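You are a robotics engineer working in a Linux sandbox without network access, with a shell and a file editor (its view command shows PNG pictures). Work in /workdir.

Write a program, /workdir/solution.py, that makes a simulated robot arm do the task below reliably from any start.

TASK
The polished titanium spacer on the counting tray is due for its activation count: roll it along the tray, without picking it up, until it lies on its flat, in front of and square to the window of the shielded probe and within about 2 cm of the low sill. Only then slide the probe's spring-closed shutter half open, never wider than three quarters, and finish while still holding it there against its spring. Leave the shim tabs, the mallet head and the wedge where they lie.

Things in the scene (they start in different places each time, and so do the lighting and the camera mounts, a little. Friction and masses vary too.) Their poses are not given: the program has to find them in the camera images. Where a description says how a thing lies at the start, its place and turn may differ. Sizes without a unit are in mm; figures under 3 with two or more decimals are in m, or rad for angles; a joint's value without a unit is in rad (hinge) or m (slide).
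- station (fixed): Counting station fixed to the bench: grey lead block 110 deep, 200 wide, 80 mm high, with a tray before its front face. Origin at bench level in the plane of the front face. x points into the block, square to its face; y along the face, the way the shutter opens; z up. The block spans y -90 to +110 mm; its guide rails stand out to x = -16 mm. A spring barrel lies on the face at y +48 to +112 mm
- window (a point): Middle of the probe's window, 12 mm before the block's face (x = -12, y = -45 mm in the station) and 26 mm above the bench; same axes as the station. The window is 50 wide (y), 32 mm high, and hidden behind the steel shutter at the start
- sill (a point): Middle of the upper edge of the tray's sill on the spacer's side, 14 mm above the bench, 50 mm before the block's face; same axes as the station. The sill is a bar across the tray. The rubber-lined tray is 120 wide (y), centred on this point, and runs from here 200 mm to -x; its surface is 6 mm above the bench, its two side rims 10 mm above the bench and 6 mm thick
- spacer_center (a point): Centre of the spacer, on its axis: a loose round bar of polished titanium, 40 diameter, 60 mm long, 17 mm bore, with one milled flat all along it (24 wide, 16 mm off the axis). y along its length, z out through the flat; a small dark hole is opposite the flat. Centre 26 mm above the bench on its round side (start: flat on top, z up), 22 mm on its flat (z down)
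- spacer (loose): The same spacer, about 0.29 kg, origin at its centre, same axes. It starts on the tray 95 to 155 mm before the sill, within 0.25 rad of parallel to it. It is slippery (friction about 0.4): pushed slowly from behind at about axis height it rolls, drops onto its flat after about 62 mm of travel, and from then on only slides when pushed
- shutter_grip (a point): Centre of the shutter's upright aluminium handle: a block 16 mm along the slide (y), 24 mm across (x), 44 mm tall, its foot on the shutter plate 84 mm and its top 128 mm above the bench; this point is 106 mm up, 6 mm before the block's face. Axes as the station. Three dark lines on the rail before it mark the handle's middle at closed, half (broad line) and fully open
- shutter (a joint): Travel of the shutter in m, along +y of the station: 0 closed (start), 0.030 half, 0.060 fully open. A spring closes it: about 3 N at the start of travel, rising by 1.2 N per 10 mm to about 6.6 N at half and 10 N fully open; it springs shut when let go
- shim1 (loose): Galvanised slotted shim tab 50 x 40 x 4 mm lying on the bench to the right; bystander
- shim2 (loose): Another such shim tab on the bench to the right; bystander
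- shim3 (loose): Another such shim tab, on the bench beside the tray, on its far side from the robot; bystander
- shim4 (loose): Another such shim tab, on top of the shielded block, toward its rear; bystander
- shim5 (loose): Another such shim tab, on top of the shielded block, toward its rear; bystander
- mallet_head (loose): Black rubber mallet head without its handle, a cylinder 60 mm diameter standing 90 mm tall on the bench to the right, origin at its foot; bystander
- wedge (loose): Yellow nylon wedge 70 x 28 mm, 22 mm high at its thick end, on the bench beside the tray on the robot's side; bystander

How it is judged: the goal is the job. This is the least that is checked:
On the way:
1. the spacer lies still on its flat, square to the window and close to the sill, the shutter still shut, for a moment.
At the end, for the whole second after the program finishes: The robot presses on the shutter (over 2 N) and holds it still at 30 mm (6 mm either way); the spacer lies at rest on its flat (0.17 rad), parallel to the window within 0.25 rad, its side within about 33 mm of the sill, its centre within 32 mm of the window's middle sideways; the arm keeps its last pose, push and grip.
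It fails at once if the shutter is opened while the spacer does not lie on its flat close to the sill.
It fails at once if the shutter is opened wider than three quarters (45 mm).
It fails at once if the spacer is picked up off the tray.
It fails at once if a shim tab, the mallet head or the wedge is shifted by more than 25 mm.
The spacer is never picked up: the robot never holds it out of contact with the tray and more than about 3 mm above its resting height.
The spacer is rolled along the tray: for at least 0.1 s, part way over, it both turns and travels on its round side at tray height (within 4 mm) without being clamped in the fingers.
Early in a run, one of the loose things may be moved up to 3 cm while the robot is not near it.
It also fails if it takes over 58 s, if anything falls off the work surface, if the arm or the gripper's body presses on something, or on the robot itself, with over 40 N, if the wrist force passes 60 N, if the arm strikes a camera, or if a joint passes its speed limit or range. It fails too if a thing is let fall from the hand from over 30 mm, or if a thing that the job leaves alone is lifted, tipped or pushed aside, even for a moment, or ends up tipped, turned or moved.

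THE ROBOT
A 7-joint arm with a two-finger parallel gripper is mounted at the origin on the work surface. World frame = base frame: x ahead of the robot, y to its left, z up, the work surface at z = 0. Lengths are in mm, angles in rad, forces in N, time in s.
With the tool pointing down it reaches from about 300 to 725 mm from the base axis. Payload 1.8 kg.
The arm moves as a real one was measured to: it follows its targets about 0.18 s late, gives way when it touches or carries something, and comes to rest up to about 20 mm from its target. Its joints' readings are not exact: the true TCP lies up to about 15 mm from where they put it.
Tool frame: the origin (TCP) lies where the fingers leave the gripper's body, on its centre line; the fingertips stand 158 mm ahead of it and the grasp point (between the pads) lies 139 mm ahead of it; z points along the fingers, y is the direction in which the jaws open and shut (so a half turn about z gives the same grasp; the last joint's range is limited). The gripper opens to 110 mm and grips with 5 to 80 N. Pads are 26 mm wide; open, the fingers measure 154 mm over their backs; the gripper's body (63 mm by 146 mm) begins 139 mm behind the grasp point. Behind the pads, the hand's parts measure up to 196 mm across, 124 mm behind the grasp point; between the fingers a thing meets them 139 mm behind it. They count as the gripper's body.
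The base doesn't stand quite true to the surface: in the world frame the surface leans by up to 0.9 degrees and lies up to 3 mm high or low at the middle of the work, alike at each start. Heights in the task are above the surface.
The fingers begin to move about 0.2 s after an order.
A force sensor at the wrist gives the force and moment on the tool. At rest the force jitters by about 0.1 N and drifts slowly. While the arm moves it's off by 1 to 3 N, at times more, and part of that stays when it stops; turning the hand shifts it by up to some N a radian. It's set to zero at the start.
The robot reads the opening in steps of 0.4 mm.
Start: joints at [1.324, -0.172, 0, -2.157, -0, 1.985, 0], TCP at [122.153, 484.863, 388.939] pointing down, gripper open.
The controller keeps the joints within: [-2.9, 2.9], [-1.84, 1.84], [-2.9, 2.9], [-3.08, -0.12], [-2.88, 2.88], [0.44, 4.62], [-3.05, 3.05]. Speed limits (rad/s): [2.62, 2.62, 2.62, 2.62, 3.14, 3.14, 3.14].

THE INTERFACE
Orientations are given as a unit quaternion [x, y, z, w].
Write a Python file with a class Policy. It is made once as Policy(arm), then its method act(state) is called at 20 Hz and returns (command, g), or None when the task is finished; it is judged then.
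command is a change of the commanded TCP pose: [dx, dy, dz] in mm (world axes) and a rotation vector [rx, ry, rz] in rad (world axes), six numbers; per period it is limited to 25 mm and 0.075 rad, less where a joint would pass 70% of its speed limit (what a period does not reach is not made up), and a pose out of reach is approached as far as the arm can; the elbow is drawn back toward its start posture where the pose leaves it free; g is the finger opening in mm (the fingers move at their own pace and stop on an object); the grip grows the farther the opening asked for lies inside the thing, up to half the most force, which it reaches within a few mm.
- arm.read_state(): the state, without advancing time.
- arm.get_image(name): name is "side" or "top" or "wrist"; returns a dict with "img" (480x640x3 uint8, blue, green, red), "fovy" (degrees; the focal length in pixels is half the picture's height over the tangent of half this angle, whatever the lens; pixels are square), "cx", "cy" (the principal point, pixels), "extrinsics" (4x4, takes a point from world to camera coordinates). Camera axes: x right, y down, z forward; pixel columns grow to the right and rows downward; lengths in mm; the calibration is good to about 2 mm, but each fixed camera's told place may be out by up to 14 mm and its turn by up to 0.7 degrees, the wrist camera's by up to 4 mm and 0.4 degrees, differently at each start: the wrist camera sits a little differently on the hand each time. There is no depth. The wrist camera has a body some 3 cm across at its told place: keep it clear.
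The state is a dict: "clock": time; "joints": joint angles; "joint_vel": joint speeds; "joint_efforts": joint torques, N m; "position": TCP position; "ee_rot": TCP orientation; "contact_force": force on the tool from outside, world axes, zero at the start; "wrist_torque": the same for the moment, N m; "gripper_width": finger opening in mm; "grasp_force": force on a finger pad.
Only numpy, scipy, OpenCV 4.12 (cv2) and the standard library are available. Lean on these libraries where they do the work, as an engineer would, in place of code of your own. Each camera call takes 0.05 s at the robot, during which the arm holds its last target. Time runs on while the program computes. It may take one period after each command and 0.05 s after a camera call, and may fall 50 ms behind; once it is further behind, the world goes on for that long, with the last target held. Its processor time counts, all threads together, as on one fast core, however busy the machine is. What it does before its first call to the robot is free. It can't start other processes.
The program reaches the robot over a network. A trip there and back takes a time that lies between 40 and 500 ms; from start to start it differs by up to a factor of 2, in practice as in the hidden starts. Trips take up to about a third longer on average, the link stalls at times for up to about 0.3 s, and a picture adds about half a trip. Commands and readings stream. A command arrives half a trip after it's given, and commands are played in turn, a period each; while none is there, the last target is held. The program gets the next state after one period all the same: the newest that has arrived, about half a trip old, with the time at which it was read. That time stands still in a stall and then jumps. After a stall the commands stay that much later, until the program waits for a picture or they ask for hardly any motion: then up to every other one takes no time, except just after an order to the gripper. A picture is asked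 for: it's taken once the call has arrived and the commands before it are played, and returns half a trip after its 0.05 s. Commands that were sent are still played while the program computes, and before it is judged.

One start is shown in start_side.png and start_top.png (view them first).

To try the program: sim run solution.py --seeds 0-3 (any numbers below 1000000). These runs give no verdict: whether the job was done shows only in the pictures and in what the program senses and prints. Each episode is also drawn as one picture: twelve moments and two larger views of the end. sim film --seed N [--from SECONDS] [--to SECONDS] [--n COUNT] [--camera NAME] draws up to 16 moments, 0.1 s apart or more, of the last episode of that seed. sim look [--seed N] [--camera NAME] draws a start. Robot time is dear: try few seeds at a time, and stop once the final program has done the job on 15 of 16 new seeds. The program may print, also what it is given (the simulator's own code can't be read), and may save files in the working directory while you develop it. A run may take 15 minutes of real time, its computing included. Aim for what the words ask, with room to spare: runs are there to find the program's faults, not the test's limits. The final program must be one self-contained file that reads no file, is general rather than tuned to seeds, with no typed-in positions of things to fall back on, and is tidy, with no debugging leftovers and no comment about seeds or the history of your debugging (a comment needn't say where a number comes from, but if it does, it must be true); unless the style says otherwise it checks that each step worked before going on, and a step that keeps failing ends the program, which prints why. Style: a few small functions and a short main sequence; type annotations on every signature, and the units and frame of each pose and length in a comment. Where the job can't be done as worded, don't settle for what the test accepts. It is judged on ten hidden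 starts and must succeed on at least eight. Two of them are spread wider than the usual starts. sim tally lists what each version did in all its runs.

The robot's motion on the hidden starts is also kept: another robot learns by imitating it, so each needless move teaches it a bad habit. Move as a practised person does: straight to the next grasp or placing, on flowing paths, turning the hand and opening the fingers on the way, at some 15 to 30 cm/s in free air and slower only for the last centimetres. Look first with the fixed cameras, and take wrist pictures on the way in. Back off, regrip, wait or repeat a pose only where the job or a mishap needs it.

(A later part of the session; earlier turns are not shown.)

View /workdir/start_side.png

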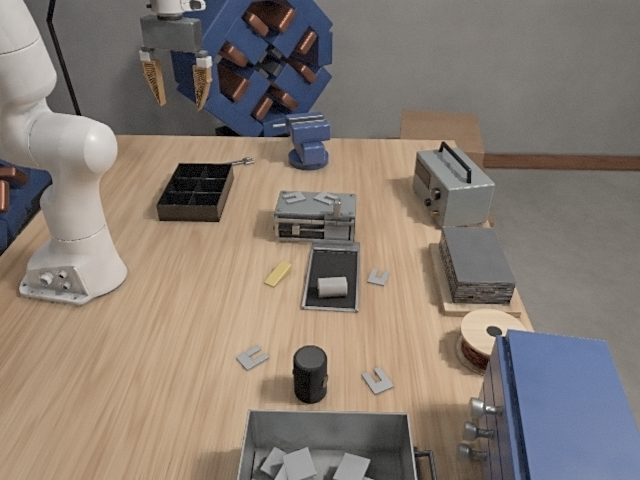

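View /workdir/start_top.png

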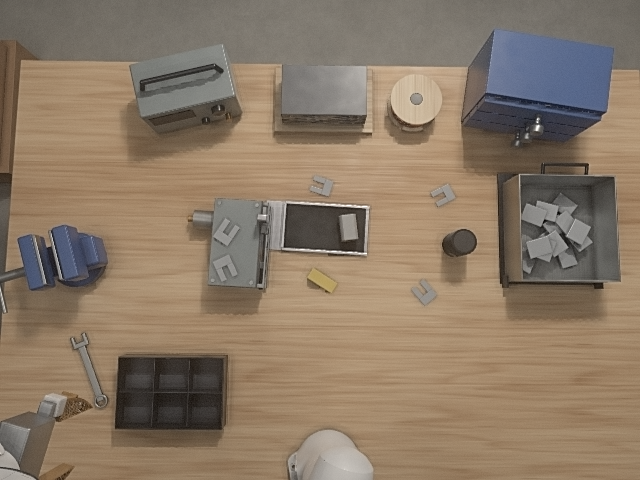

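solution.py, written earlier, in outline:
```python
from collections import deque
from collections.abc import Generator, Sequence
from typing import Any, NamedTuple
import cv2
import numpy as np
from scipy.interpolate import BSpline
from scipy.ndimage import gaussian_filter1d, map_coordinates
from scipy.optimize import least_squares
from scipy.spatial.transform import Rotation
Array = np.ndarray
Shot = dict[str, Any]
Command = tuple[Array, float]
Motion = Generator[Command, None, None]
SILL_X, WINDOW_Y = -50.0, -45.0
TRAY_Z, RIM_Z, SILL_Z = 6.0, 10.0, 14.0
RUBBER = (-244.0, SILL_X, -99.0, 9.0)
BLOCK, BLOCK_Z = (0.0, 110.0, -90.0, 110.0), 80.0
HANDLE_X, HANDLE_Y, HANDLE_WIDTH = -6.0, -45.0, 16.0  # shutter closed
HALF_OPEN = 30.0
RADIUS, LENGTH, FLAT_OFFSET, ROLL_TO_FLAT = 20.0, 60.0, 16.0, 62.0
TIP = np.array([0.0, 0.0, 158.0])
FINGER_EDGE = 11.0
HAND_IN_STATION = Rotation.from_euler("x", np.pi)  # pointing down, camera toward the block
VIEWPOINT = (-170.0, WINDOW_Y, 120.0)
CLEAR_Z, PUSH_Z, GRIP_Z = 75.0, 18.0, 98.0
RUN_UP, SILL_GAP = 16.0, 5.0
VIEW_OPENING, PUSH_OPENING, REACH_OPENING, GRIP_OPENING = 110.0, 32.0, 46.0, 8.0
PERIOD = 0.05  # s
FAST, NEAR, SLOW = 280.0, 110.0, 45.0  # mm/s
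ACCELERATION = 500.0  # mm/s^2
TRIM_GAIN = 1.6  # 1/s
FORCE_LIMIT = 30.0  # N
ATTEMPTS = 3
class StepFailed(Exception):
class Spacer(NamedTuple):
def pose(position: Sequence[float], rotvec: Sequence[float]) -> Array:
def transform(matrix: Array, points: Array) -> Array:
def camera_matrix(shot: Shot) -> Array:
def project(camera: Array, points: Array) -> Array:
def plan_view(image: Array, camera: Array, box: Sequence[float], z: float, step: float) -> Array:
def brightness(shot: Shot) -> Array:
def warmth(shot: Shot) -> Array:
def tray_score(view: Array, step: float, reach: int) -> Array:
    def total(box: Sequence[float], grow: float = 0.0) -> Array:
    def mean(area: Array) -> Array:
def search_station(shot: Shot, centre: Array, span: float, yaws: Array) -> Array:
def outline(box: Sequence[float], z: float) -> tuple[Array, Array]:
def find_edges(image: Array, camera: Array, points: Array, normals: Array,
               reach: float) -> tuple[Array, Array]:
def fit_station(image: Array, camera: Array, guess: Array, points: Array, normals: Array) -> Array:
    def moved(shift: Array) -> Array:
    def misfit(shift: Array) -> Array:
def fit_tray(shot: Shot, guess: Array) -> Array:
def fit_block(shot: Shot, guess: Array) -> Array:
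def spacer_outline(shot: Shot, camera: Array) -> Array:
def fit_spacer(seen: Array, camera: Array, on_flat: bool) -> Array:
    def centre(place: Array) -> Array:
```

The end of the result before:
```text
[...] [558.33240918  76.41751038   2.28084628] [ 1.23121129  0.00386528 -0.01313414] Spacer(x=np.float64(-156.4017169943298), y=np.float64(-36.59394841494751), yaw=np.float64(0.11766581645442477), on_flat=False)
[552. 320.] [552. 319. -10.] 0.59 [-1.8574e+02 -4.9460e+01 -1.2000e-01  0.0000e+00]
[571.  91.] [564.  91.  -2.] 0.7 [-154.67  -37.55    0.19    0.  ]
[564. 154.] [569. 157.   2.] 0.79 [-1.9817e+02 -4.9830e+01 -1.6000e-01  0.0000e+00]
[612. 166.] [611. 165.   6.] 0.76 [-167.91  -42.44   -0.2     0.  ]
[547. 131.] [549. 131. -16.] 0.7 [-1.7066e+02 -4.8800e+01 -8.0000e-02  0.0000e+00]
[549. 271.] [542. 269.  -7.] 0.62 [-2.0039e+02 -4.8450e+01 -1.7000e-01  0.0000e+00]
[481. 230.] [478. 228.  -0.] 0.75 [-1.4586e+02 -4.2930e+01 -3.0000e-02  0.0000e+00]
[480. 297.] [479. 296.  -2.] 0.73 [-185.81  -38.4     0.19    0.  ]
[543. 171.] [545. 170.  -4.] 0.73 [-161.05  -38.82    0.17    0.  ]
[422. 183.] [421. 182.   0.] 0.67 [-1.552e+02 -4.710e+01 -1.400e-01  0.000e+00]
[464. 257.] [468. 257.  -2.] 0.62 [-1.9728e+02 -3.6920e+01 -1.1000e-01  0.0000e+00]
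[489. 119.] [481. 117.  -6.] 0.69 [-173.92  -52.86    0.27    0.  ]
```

```bash
cd /workdir; sim run dev/dbg.py --seeds 0-1
```

```text
seed 0: ran (21.06 s, 0.16 s of it while the program computed)
  peaks (forces smoothed over 0.04 s; joint_speed as a share of its limit): {'wrist_N': 11.93, 'joint_speed': 0.25}
  printed:
        fit_tray [584.3  12.1   4.1] [ 1.23  -0.002  0.004] tip [-151.9    3.6  116.1]
    t=7.4 spacer gap 86.6 y 8.6 yaw 0.104 flat False
        fit_tray [585.2  15.    5.7] [ 1.232 -0.002  0.003] tip [-112.2    9.    15.7]
    t=11.6 spacer gap 12.0 y 11.4 yaw 0.018 flat True
        fit_block [586.7  14.1   2.9] [ 1.232  0.002 -0.009] tip [ -5.1  31.8 100.5]
    /workdir/data/run_1799216283046252596.pkl F [ 9.1  3.3 -7.1] grip 40.0 14.0
seed 1: ran (18.41 s, 0.13 s of it while the program computed)
  peaks (forces smoothed over 0.04 s; joint_speed as a share of its limit): {'wrist_N': 8.38, 'joint_speed': 0.27}
  printed:
        fit_tray [626.5 250.2   6.5] [ 1.881 -0.007  0.011] tip [-130.4    8.   114. ]
    t=6.7 spacer gap 117.2 y -1.6 yaw -0.040 flat False
        fit_tray [625.2 253.    7.1] [ 1.882 -0.008  0.01 ] tip [-112.9    0.3   17.2]
    t=11.2 spacer gap 12.7 y 3.4 yaw 0.011 flat True
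        fit_block [627.1 252.8   4.8] [ 1.881 -0.013 -0.009] tip [ -6.1  30.9 101.1]
    /workdir/data/run_1799216278595663148.pkl F [ 7.3  7.1 -1.4] grip 40.1 14.0
seed 0 drawn, picture: /workdir/pics/film_16_0.png
seed 1 drawn, picture: /workdir/pics/film_16_1.png
2 run
```

```bash
cd /workdir; cat > dev/show.py <<'E'
import sys; sys.path.insert(0,'.')
import pickle,glob
from solution import *
np.set_printoptions(precision=1,suppress=True,linewidth=200)
fs=sorted(glob.glob('data/run_*'))[-int(sys.argv[1]):]
rows=[]
for f in fs:
    L=pickle.load(open(f,'rb'))
    I=[c['img'] for n,k,c in L['shots'] if n=='wrist']; I=(I*3)[:2]+[I[-1]]
    rows.append(np.hstack(I))
cv2.imwrite('dev/o.png',np.vstack(rows))
if len(sys.argv)>2:
    L=pickle.load(open(fs[int(sys.argv[2])],'rb'))
    S=np.linalg.inv([e for e in L['ev'] if e[0]=='fit_tray'][-1][2])
    for st,aim,trim,tip,g in L['log'][::3]:
        print('%.2f'%st['clock'],transform(S,aim),transform(S,tip),'trim',S[:3,:3]@trim,'F',S[:3,:3]@st['contact_force'],'%.1f %.1f %.3f'%(st['gripper_width'],st['grasp_force'],abs(st['joint_vel'][:6]).max()))
E
python3 dev/show.py 2 1
```

View /workdir/dev/o.png

View /workdir/pics/film_16_0.png

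```text
0.00 [238.6 546.1 220.2] [239.4 547.6 220.3] trim [0. 0. 0.] F [0. 0. 0.] 110.4 0.0 0.003
0.41 [234.3 538.9 219.8] [239.4 547.6 220.3] trim [-0.  0.  0.] F [-0.1  0.1 -0. ] 110.4 0.0 0.001
0.56 [223.7 521.3 218.7] [239.4 546.8 220.2] trim [-0.   0.1  0. ] F [ 0.1  0.8 -0.1] 110.0 0.0 0.034
0.71 [207.3 494.1 216.9] [237.4 540.3 218.1] trim [-0.2  0.4  0.3] F [0.1 1.9 0.3] 110.0 0.0 0.102
0.86 [186.2 458.9 214.5] [228.9 521.6 214.8] trim [-1.1  0.4  1. ] F [-0.3  0.2 -0.4] 110.0 0.0 0.251
1.01 [164.5 423.1 211.9] [213.1 489.8 212.9] trim [-2.5  0.9  2. ] F [ 1.2  0.3 -0.7] 110.0 0.0 0.368
1.16 [142.7 387.3 209.1] [191.3 450.8 212.7] trim [-3.8  2.5  2.7] F [ 0.8 -0.5 -0.1] 110.0 0.0 0.419
1.31 [120.8 351.5 206.1] [166.5 412.8 212.5] trim [-4.9  3.6  2.7] F [ 0.   1.3 -0.7] 110.0 0.0 0.399
1.45 [ 98.8 315.9 202.9] [142.7 380.1 211.2] trim [-6.1  3.8  2.1] F [-1.  -0.5 -0.1] 110.0 0.0 0.330
1.61 [ 76.8 280.3 199.5] [115.9 344.1 208.2] trim [-7.   2.9  1.4] F [1.4 0.3 0.6] 110.0 0.0 0.372
1.76 [ 54.6 244.9 195.7] [ 90.  309.4 204.6] trim [-6.9  1.6  0.7] F [ 0.6  0.3 -1. ] 110.0 0.0 0.399
1.91 [ 32.3 209.5 191.6] [ 65.2 274.1 200.7] trim [-6.1  0.3  0.1] F [-0.2 -0.9  0.1] 110.0 0.0 0.406
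2.06 [  9.8 174.3 187. ] [ 42.2 239.4 197.2] trim [-5.  -1.1 -0.6] F [ 0.2 -0.7  0.3] 110.0 0.0 0.387
2.21 [-12.9 139.4 181.9] [ 19.8 206.7 192.4] trim [-3.8 -2.8 -1.2] F [-0.6  1.   0.4] 110.0 0.0 0.376
2.36 [-35.9 104.7 176.2] [ -2.3 175.  185.5] trim [-2.1 -3.6 -1.2] F [ 0.   0.4 -0.4] 110.0 0.0 0.340
2.51 [-59.1  70.3 169.5] [-24.8 139.7 179.9] trim [ 0.1 -4.1 -0.7] F [-1.   0.1 -0.8] 110.0 0.0 0.392
2.66 [-82.8  36.6 161.5] [-47.2 104.2 174.8] trim [ 1.3 -5.3 -0.6] F [ 0.1 -0.7  0.1] 110.0 0.0 0.479
2.81 [-107.2    3.9  151.5] [-67.5  70.8 169. ] trim [ 3.3 -5.4 -0.4] F [ 0.2 -0.9 -0.2] 110.0 0.0 0.560
2.96 [-129.1  -22.6  139.6] [-88.5  37.9 161.7] trim [ 4.9 -5.6 -0.4] F [ 0.1 -0.4  0.9] 110.0 0.0 0.622
3.11 [-145.   -37.8  127.3] [-109.9    6.6  152. ] trim [ 5.7 -6.3 -0.6] F [ 1.2 -1.7  0.2] 110.0 0.0 0.638
3.26 [-153.4  -42.3  117.3] [-130.4  -19.3  139.2] trim [ 6.1 -7.1 -0.6] F [ 0.2 -2.   0.5] 110.0 0.0 0.542
3.41 [-155.1  -42.4  114.7] [-146.7  -35.5  124.8] trim [ 6.4 -7.7 -0.2] F [-1.  -0.9  0.2] 110.0 0.0 0.351
3.55 [-155.1  -42.4  114.7] [-154.1  -41.1  113.6] trim [ 6.2 -8.2 -0. ] F [-0.7 -1.4 -1.3] 110.0 0.0 0.232
3.71 [-155.1  -42.4  114.7] [-153.7  -41.8  109.7] trim [ 6.1 -8.4  1.1] F [-0.2 -0.8 -0.5] 110.0 0.0 0.201
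3.86 [-155.1  -42.4  114.7] [-151.2  -43.5  110.8] trim [ 5.3 -8.3  2.1] F [ 0.1 -0.8  0.1] 110.0 0.0 0.184
4.01 [-155.1  -42.4  114.7] [-150.4  -45.3  111.7] trim [ 4.2 -7.8  2.9] F [ 0.5 -0.5  0.1] 110.0 0.0 0.177
4.16 [-155.1  -42.4  114.7] [-150.5  -46.1  111.8] trim [ 3.1 -7.   3.6] F [-0.  -0.8  0.1] 110.0 0.0 0.167
4.31 [-155.1  -42.4  114.7] [-150.8  -46.3  111.4] trim [ 2.1 -6.   4.3] F [ 0.3 -0.8 -0.2] 110.0 0.0 0.156
4.46 [-155.1  -42.4  114.7] [-151.   -46.2  111. ] trim [ 1.1 -5.1  5.2] F [ 0.3 -0.8 -0.2] 110.0 0.0 0.148
4.61 [-155.1  -42.4  114.7] [-151.3  -46.4  111.4] trim [ 0.2 -4.2  6. ] F [ 0.2 -0.6 -0. ] 110.0 0.0 0.140
4.76 [-155.1  -42.4  114.7] [-151.9  -47.   112.6] trim [-0.6 -3.2  6.7] F [-0.1 -0.7 -0. ] 110.0 0.0 0.136
4.91 [-155.1  -42.4  114.7] [-152.6  -47.6  114. ] trim [-1.3 -2.   6.9] F [ 0.1 -0.9  0. ] 110.0 0.0 0.127
5.06 [-155.1  -42.4  114.7] [-153.1  -48.1  115.1] trim [-1.8 -0.7  6.9] F [-0.  -0.8 -0.2] 110.0 0.0 0.121
5.21 [-155.1  -42.4  114.7] [-153.5  -48.4  115.8] trim [-2.2  0.7  6.7] F [-0.2 -0.6  0. ] 110.0 0.0 0.113
5.36 [-155.1  -42.4  114.7] [-153.7  -48.5  116.1] trim [-2.5  2.2  6.4] F [ 0.1 -0.6  0.2] 110.0 0.0 0.104
5.50 [-155.1  -42.4  114.7] [-154.   -47.7  116. ] trim [-2.8  3.5  6.1] F [-0.1 -0.6  0.1] 110.0 0.0 0.101
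5.66 [-155.1  -42.4  114.7] [-154.3  -45.8  115.6] trim [-3.   4.5  5.8] F [ 0.2 -0.8  0.1] 110.0 0.0 0.095
5.81 [-155.1  -42.4  114.7] [-154.5  -44.1  115.4] trim [-3.2  5.   5.7] F [ 0.3 -0.8  0.1] 110.0 0.0 0.090
5.96 [-155.1  -42.4  114.7] [-154.7  -42.7  115.3] trim [-3.3  5.2  5.5] F [ 0.2 -0.9  0.1] 110.0 0.0 0.085
6.11 [-155.1  -42.4  114.7] [-154.8  -41.9  115.3] trim [-3.4  5.1  5.4] F [ 0.4 -0.7  0.1] 110.0 0.0 0.080
6.26 [-155.1  -42.4  114.7] [-154.8  -41.6  115.2] trim [-3.4  5.   5.2] F [ 0.2 -0.7 -0.1] 110.0 0.0 0.075
6.40 [-155.1  -42.4  114.7] [-154.8  -41.5  115.1] trim [-3.5  4.7  5.1] F [ 0.3 -0.8 -0.1] 110.0 0.0 0.072
6.55 [-155.1  -42.4  114.7] [-154.8  -41.4  115. ] trim [-3.5  4.5  5.1] F [ 0.2 -0.7  0.1] 110.0 0.0 0.069
6.71 [-155.1  -42.4  114.7] [-154.9  -41.4  114.9] trim [-3.6  4.2  5. ] F [ 0.4 -0.8  0.1] 110.0 0.0 0.065
6.86 [-155.1  -42.4  114.7] [-154.9  -41.4  114.8] trim [-3.6  4.   5. ] F [ 0.3 -0.6  0.1] 110.0 0.0 0.060
7.01 [-155.1  -42.4  114.7] [-154.9  -41.3  114.7] trim [-3.7  3.7  5. ] F [ 0.3 -0.6  0.2] 110.0 0.0 0.058
7.15 [-155.1  -42.4  114.7] [-154.9  -41.3  114.6] trim [-3.7  3.5  5. ] F [ 0.4 -0.6  0.1] 110.0 0.0 0.055
7.31 [-155.1  -42.4  114.7] [-155.   -41.3  114.5] trim [-3.7  3.2  5.1] F [ 0.4 -0.7  0. ] 110.0 0.0 0.051
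7.46 [-156.   -42.3  114.1] [-155.   -41.2  114.5] trim [-3.7  2.9  5.1] F [ 0.4 -0.6  0. ] 110.0 0.0 0.049
7.72 [-163.5  -41.4  109.4] [-155.1  -41.2  114.4] trim [-3.7  2.6  5.2] F [ 0.5 -0.7  0. ] 110.0 0.0 0.018
7.88 [-180.2  -39.4   97.6] [-156.7  -41.3  114.2] trim [-3.7  2.3  5.2] F [ 1.3 -0.9  0.7] 98.3 0.0 0.061
8.03 [-198.5  -37.1   80.1] [-165.3  -39.9  110.4] trim [-3.3  2.   5. ] F [ 1.2 -0.7  0.1] 43.1 0.0 0.144
8.18 [-206.6  -36.1   59.1] [-182.2  -37.7   99.9] trim [-2.8  1.6  4.6] F [0.7 0.  0.7] 32.5 0.0 0.282
8.32 [-206.6  -36.1   40.4] [-200.2  -34.4   84.7] trim [-2.4  1.1  3.7] F [-1.3 -0.6  0.8] 32.1 0.0 0.346
8.47 [-206.6  -36.1   26.6] [-210.7  -31.8   63.3] trim [-1.6  0.1  3.3] F [-1.2 -0.1  0.5] 32.1 0.0 0.343
8.62 [-203.7  -36.1   18.1] [-210.9  -31.1   43.2] trim [-0.5 -1.   3.5] F [-1.2 -0.9 -0.9] 32.1 0.0 0.257
8.77 [-197.2  -36.1   16.3] [-208.3  -31.5   28.6] trim [ 0.1 -2.2  3. ] F [ 0.4 -1.7 -0.7] 32.1 0.0 0.180
8.93 [-190.5  -35.8   16.3] [-203.9  -31.4   19.2] trim [ 0.2 -3.3  2.9] F [-0.4 -0.4 -0. ] 32.1 0.0 0.073
9.07 [-183.8  -35.3   16.3] [-197.4  -30.8   17. ] trim [ 0.3 -4.5  2.7] F [-0.5 -0.4  0.3] 32.1 0.0 0.078
9.22 [-177.   -34.7   16.3] [-190.6  -30.8   17.4] trim [ 0.3 -5.8  2.5] F [-0.2 -0.2 -0.2] 32.1 0.0 0.073
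9.38 [-170.3  -34.1   16.3] [-184.6  -31.3   18.2] trim [ 0.4 -6.8  2.1] F [ 0.1 -0.6  0.1] 32.1 0.0 0.067
9.53 [-163.6  -33.4   16.4] [-178.   -31.9   18.9] trim [ 0.6 -7.6  1.6] F [ 0.2 -0.5 -0.1] 32.1 0.0 0.075
9.68 [-156.9  -32.8   16.4] [-171.9  -32.4   19.1] trim [ 0.7 -8.1  0.9] F [-0.4 -0.9  0.8] 32.1 0.0 0.060
9.82 [-150.1  -32.2   16.4] [-166.7  -32.4   18.6] trim [ 0.8 -8.5  0.3] F [-0.6 -0.8  0.6] 32.1 0.4 0.052
9.97 [-143.4  -31.9   16.4] [-160.4  -32.4   17.9] trim [ 0.7 -8.7 -0.1] F [-1.1  0.2  0.8] 32.1 0.5 0.043
10.12 [-136.7  -31.8   16.4] [-154.1  -32.3   17.4] trim [ 0.5 -8.8 -0.4] F [ 0.  -0.9 -0. ] 32.1 0.1 0.040
10.28 [-129.9  -32.    16.4] [-146.4  -32.1   16.9] trim [ 0.6 -8.8 -0.6] F [-0.7 -0.2  0.3] 32.1 0.0 0.039
10.43 [-123.2  -32.4   16.4] [-139.3  -32.1   16.6] trim [ 0.7 -8.7 -0.6] F [ 0.1 -0.5  0.5] 32.1 0.1 0.040
10.57 [-116.5  -33.3   16.4] [-132.1  -32.3   16.3] trim [ 0.7 -8.6 -0.6] F [-0.2 -0.4  0.6] 32.1 0.0 0.047
10.72 [-110.   -34.6   16.4] [-124.8  -32.8   15.9] trim [ 0.6 -8.5 -0.5] F [ 0.2 -0.8  0.4] 32.1 0.0 0.049
10.88 [-109.   -34.8   16.4] [-120.2  -33.    15. ] trim [ 0.5 -8.4 -0.3] F [-2.6  0.6  0.8] 32.1 1.4 0.032
11.03 [-109.   -34.8   16.4] [-118.9  -33.7   14.7] trim [ 1.2 -8.4  0.1] F [-3.2  1.1  1.4] 32.1 1.6 0.016
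11.18 [-109.   -34.8   16.4] [-117.7  -34.2   14.8] trim [ 3.  -8.5  0.5] F [-2.8  1.2  0.4] 32.1 1.3 0.013
11.32 [-109.   -34.8   16.4] [-116.6  -34.6   14.9] trim [ 4.9 -8.6  0.9] F [-3.1  1.1  0.3] 32.1 1.3 0.011
11.47 [-109.   -34.8   16.4] [-115.   -35.1   15.1] trim [ 6.5 -8.5  1.2] F [-2.8  0.7  0. ] 32.1 1.3 0.016
11.62 [-109.   -34.8   16.4] [-112.8  -35.8   15.5] trim [ 7.6 -8.4  1.4] F [-2.8  0.7  0.8] 32.1 1.4 0.017
11.93 [-112.6  -34.9   20.7] [-110.1  -36.5   16.2] trim [ 8.1 -8.   1.5] F [-2.7  0.1  0.7] 32.1 1.4 0.004
12.07 [-118.2  -36.1   35.2] [-110.   -36.6   16.3] trim [ 8.2 -7.6  1.7] F [-2.5  0.2  0. ] 32.5 1.4 0.020
12.22 [-119.2  -38.2   53.7] [-109.   -40.1   19. ] trim [ 8.1 -6.7  1.6] F [-0.6  0.2 -0.4] 45.4 0.4 0.077
12.38 [-116.3  -41.1   74.4] [-108.   -43.7   27.5] trim [ 7.1 -5.1  0.9] F [-0.5 -0.  -1.3] 46.1 0.3 0.235
12.53 [-104.2  -43.9   93.9] [-106.7  -47.4   45.8] trim [ 4.9 -3.8  0.6] F [ 1.   0.2 -0.2] 46.1 0.0 0.334
12.68 [-82.4 -45.  100.1] [-105.   -50.3   69.2] trim [ 2.5 -2.7  1. ] F [-0.9 -0.2  0.1] 46.1 0.0 0.354
12.82 [-62.2 -45.   99.1] [-95.9 -52.   89.8] trim [ 1.1 -1.2  2.6] F [-1.1 -0.6  1.2] 46.1 0.0 0.208
12.97 [-44.9 -45.   98.5] [-75.6 -50.6  98.8] trim [1.2 0.4 3.3] F [-0.3 -1.7  1.4] 46.1 0.0 0.165
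13.12 [-30.5 -45.   98.2] [-54.2 -44.9 100.5] trim [0.9 0.8 3.1] F [0.2 0.1 1.2] 46.1 0.0 0.158
13.28 [-18.6 -45.   98.1] [-37.  -41.3 100.4] trim [1.  0.1 2.6] F [ 0.6  0.4 -0.4] 46.1 0.0 0.120
13.43 [ -8.9 -45.   98. ] [-24.3 -40.8  99.5] trim [ 1.5 -0.9  2.2] F [ 0.9 -0.1  0.7] 46.1 0.0 0.126
13.57 [ -6. -45.  98.] [-13.8 -42.   98.6] trim [ 1.2 -1.7  2. ] F [-0.  -0.4  0. ] 46.1 0.0 0.137
13.72 [ -6. -45.  98.] [ -5.2 -43.4  97.8] trim [ 1.1 -2.2  1.9] F [ 0.7 -0.   0.1] 46.1 0.0 0.099
13.88 [ -6. -45.  98.] [ -2.1 -44.8  97. ] trim [ 0.3 -2.4  2.1] F [ 0.5 -0.   0.4] 46.1 0.0 0.038
14.03 [ -6. -45.  98.] [ -1.8 -45.4  96.8] trim [-0.7 -2.3  2.4] F [ 0.2 -0.1  0.3] 46.1 0.0 0.006
14.17 [ -6. -45.  98.] [ -1.9 -45.5  97. ] trim [-1.7 -2.2  2.7] F [0.4 0.  0.5] 46.1 0.0 0.004
14.32 [ -6. -45.  98.] [ -2.7 -45.8  96.9] trim [-2.  -2.1  2.7] F [ 0.3 -0.1  0.3] 46.1 0.0 0.011
14.47 [ -6. -45.  98.] [ -3.7 -46.1  96.9] trim [-2.  -2.1  2.7] F [ 0.  -0.4  0.5] 46.1 0.0 0.010
14.62 [ -6. -45.  98.] [ -4.3 -46.4  96.9] trim [-2.  -2.1  2.7] F [-0.1 -0.3  0.2] 18.5 0.0 0.002
14.78 [ -6.  -40.3  98. ] [ -4.4 -46.   96.9] trim [-2.4 -1.9  3. ] F [ 0.6 -0.1 -0.6] 14.0 40.0 0.003
14.93 [ -6.  -33.5  98. ] [ -4.4 -46.   96.9] trim [-2.8 -1.7  3.3] F [ 0.1 -0.4 -0.4] 14.0 40.0 0.004
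15.07 [ -6.  -26.8  98. ] [ -4.3 -45.9  96.8] trim [-3.2 -1.4  3.6] F [-0.9 -0.8  0.7] 14.0 40.0 0.012
15.22 [ -6. -20.  98.] [ -4.3 -45.6  96.8] trim [-3.6 -0.1  3.9] F [-0.3 -4.  -0.4] 14.0 40.0 0.017
15.38 [ -6. -15.  98.] [ -4.3 -42.7  96.8] trim [-3.8  1.9  4.2] F [-0.5 -5.3 -1.1] 14.0 40.0 0.091
15.53 [ -6. -15.  98.] [ -4.2 -36.3  96.9] trim [-3.9  3.9  4.4] F [-0.3 -5.3 -2.3] 14.0 40.0 0.152
15.68 [ -6. -15.  98.] [ -4.2 -30.7  96.9] trim [-4.   5.9  4.7] F [ 0.7 -6.2 -3. ] 14.0 40.0 0.103
15.82 [ -6. -15.  98.] [ -4.1 -27.9  96.9] trim [-4.   7.9  5. ] F [ 0.9 -5.9 -3. ] 14.0 40.0 0.053
15.97 [ -6. -15.  98.] [ -4.1 -26.4  96.9] trim [-4.2  9.9  5.2] F [ 1.3 -6.  -3.1] 14.0 40.0 0.036
16.12 [ -6. -15.  98.] [ -4.1 -25.   97. ] trim [-4.4 11.8  5.5] F [ 1.2 -6.4 -3.2] 14.0 40.0 0.040
16.27 [ -6. -15.  98.] [ -4.1 -23.5  97. ] trim [-4.8 13.7  5.7] F [ 1.  -6.6 -3.2] 14.0 40.0 0.040
16.40 [ -6. -15.  98.] [ -4.1 -22.2  97. ] trim [-5.3 15.5  5.9] F [ 1.  -6.3 -3.3] 14.0 40.0 0.039
16.57 [ -6. -15.  98.] [ -4.  -20.4  97. ] trim [-5.6 16.4  6.1] F [ 1.7 -6.9 -3.9] 14.0 40.0 0.038
16.73 [ -6. -15.  98.] [ -4.  -19.1  97. ] trim [-6.  17.5  6.3] F [ 2.2 -6.8 -4.2] 14.0 40.0 0.026
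16.88 [ -6. -15.  98.] [ -4.  -18.3  97. ] trim [-6.5 18.4  6.6] F [ 2.2 -7.3 -4.1] 14.0 40.0 0.022
17.02 [ -6. -15.  98.] [ -4.  -17.5  97. ] trim [-7.  19.   6.8] F [ 2.3 -7.2 -4.1] 14.0 40.0 0.021
17.18 [ -6. -15.  98.] [ -4.  -16.7  97. ] trim [-7.5 19.5  7. ] F [ 2.7 -7.3 -4.3] 14.0 40.0 0.020
17.32 [ -6. -15.  98.] [ -4.  -16.1  97.1] trim [-8.  19.8  7.3] F [ 2.9 -7.3 -4.8] 14.0 40.0 0.017
17.47 [ -6. -15.  98.] [ -4.  -15.7  97.1] trim [-8.4 20.   7.5] F [ 2.9 -7.6 -4.9] 14.0 40.0 0.010
17.62 [ -6. -15.  98.] [ -4.  -15.4  97.1] trim [-8.9 20.1  7.7] F [ 3.2 -7.4 -5.4] 14.0 40.0 0.009
17.77 [ -6. -15.  98.] [ -4.  -15.2  97.1] trim [-9.4 20.2  7.9] F [ 3.6 -7.3 -5.5] 14.0 40.0 0.008
17.93 [ -6. -15.  98.] [ -4.1 -15.   97.1] trim [-9.8 20.2  8.2] F [ 3.9 -7.3 -5.5] 14.0 40.0 0.005
18.07 [ -6. -15.  98.] [ -4.1 -15.   97.1] trim [-10.3  20.2   8.4] F [ 4.2 -7.4 -5.6] 14.0 40.0 0.005
18.23 [ -6. -15.  98.] [ -4.1 -14.9  97.1] trim [-10.8  20.2   8.6] F [ 4.2 -7.4 -5.8] 14.0 40.0 0.003
18.38 [ -6. -15.  98.] [ -4.1 -14.9  97.1] trim [-11.2  20.2   8.8] F [ 4.6 -7.4 -6. ] 14.0 40.0 0.004
18.52 [ -6. -15.  98.] [ -4.1 -14.9  97.1] trim [-11.7  20.1   9. ] F [ 4.7 -7.5 -6. ] 14.0 40.0 0.005
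18.68 [ -6. -15.  98.] [ -4.1 -14.9  97.1] trim [-12.1  20.1   9.2] F [ 5.  -7.5 -6.2] 14.0 40.0 0.003
18.82 [ -6. -15.  98.] [ -4.1 -14.9  97.1] trim [-12.6  20.1   9.4] F [ 5.3 -7.3 -6.3] 14.0 40.0 0.004
18.98 [ -6. -15.  98.] [ -4.1 -14.9  97.1] trim [-13.   20.1   9.7] F [ 5.3 -7.4 -6.5] 14.0 40.0 0.003
19.12 [ -6. -15.  98.] [ -4.2 -14.9  97.1] trim [-13.5  20.    9.9] F [ 5.5 -7.5 -6.7] 14.0 40.0 0.003
19.27 [ -6. -15.  98.] [ -4.2 -14.9  97.1] trim [-13.9  20.   10.1] F [ 5.9 -7.4 -6.8] 14.0 40.0 0.003
19.43 [ -6. -15.  98.] [ -4.2 -14.9  97.1] trim [-14.4  20.   10.3] F [ 6.1 -7.4 -6.9] 14.0 40.0 0.002
```

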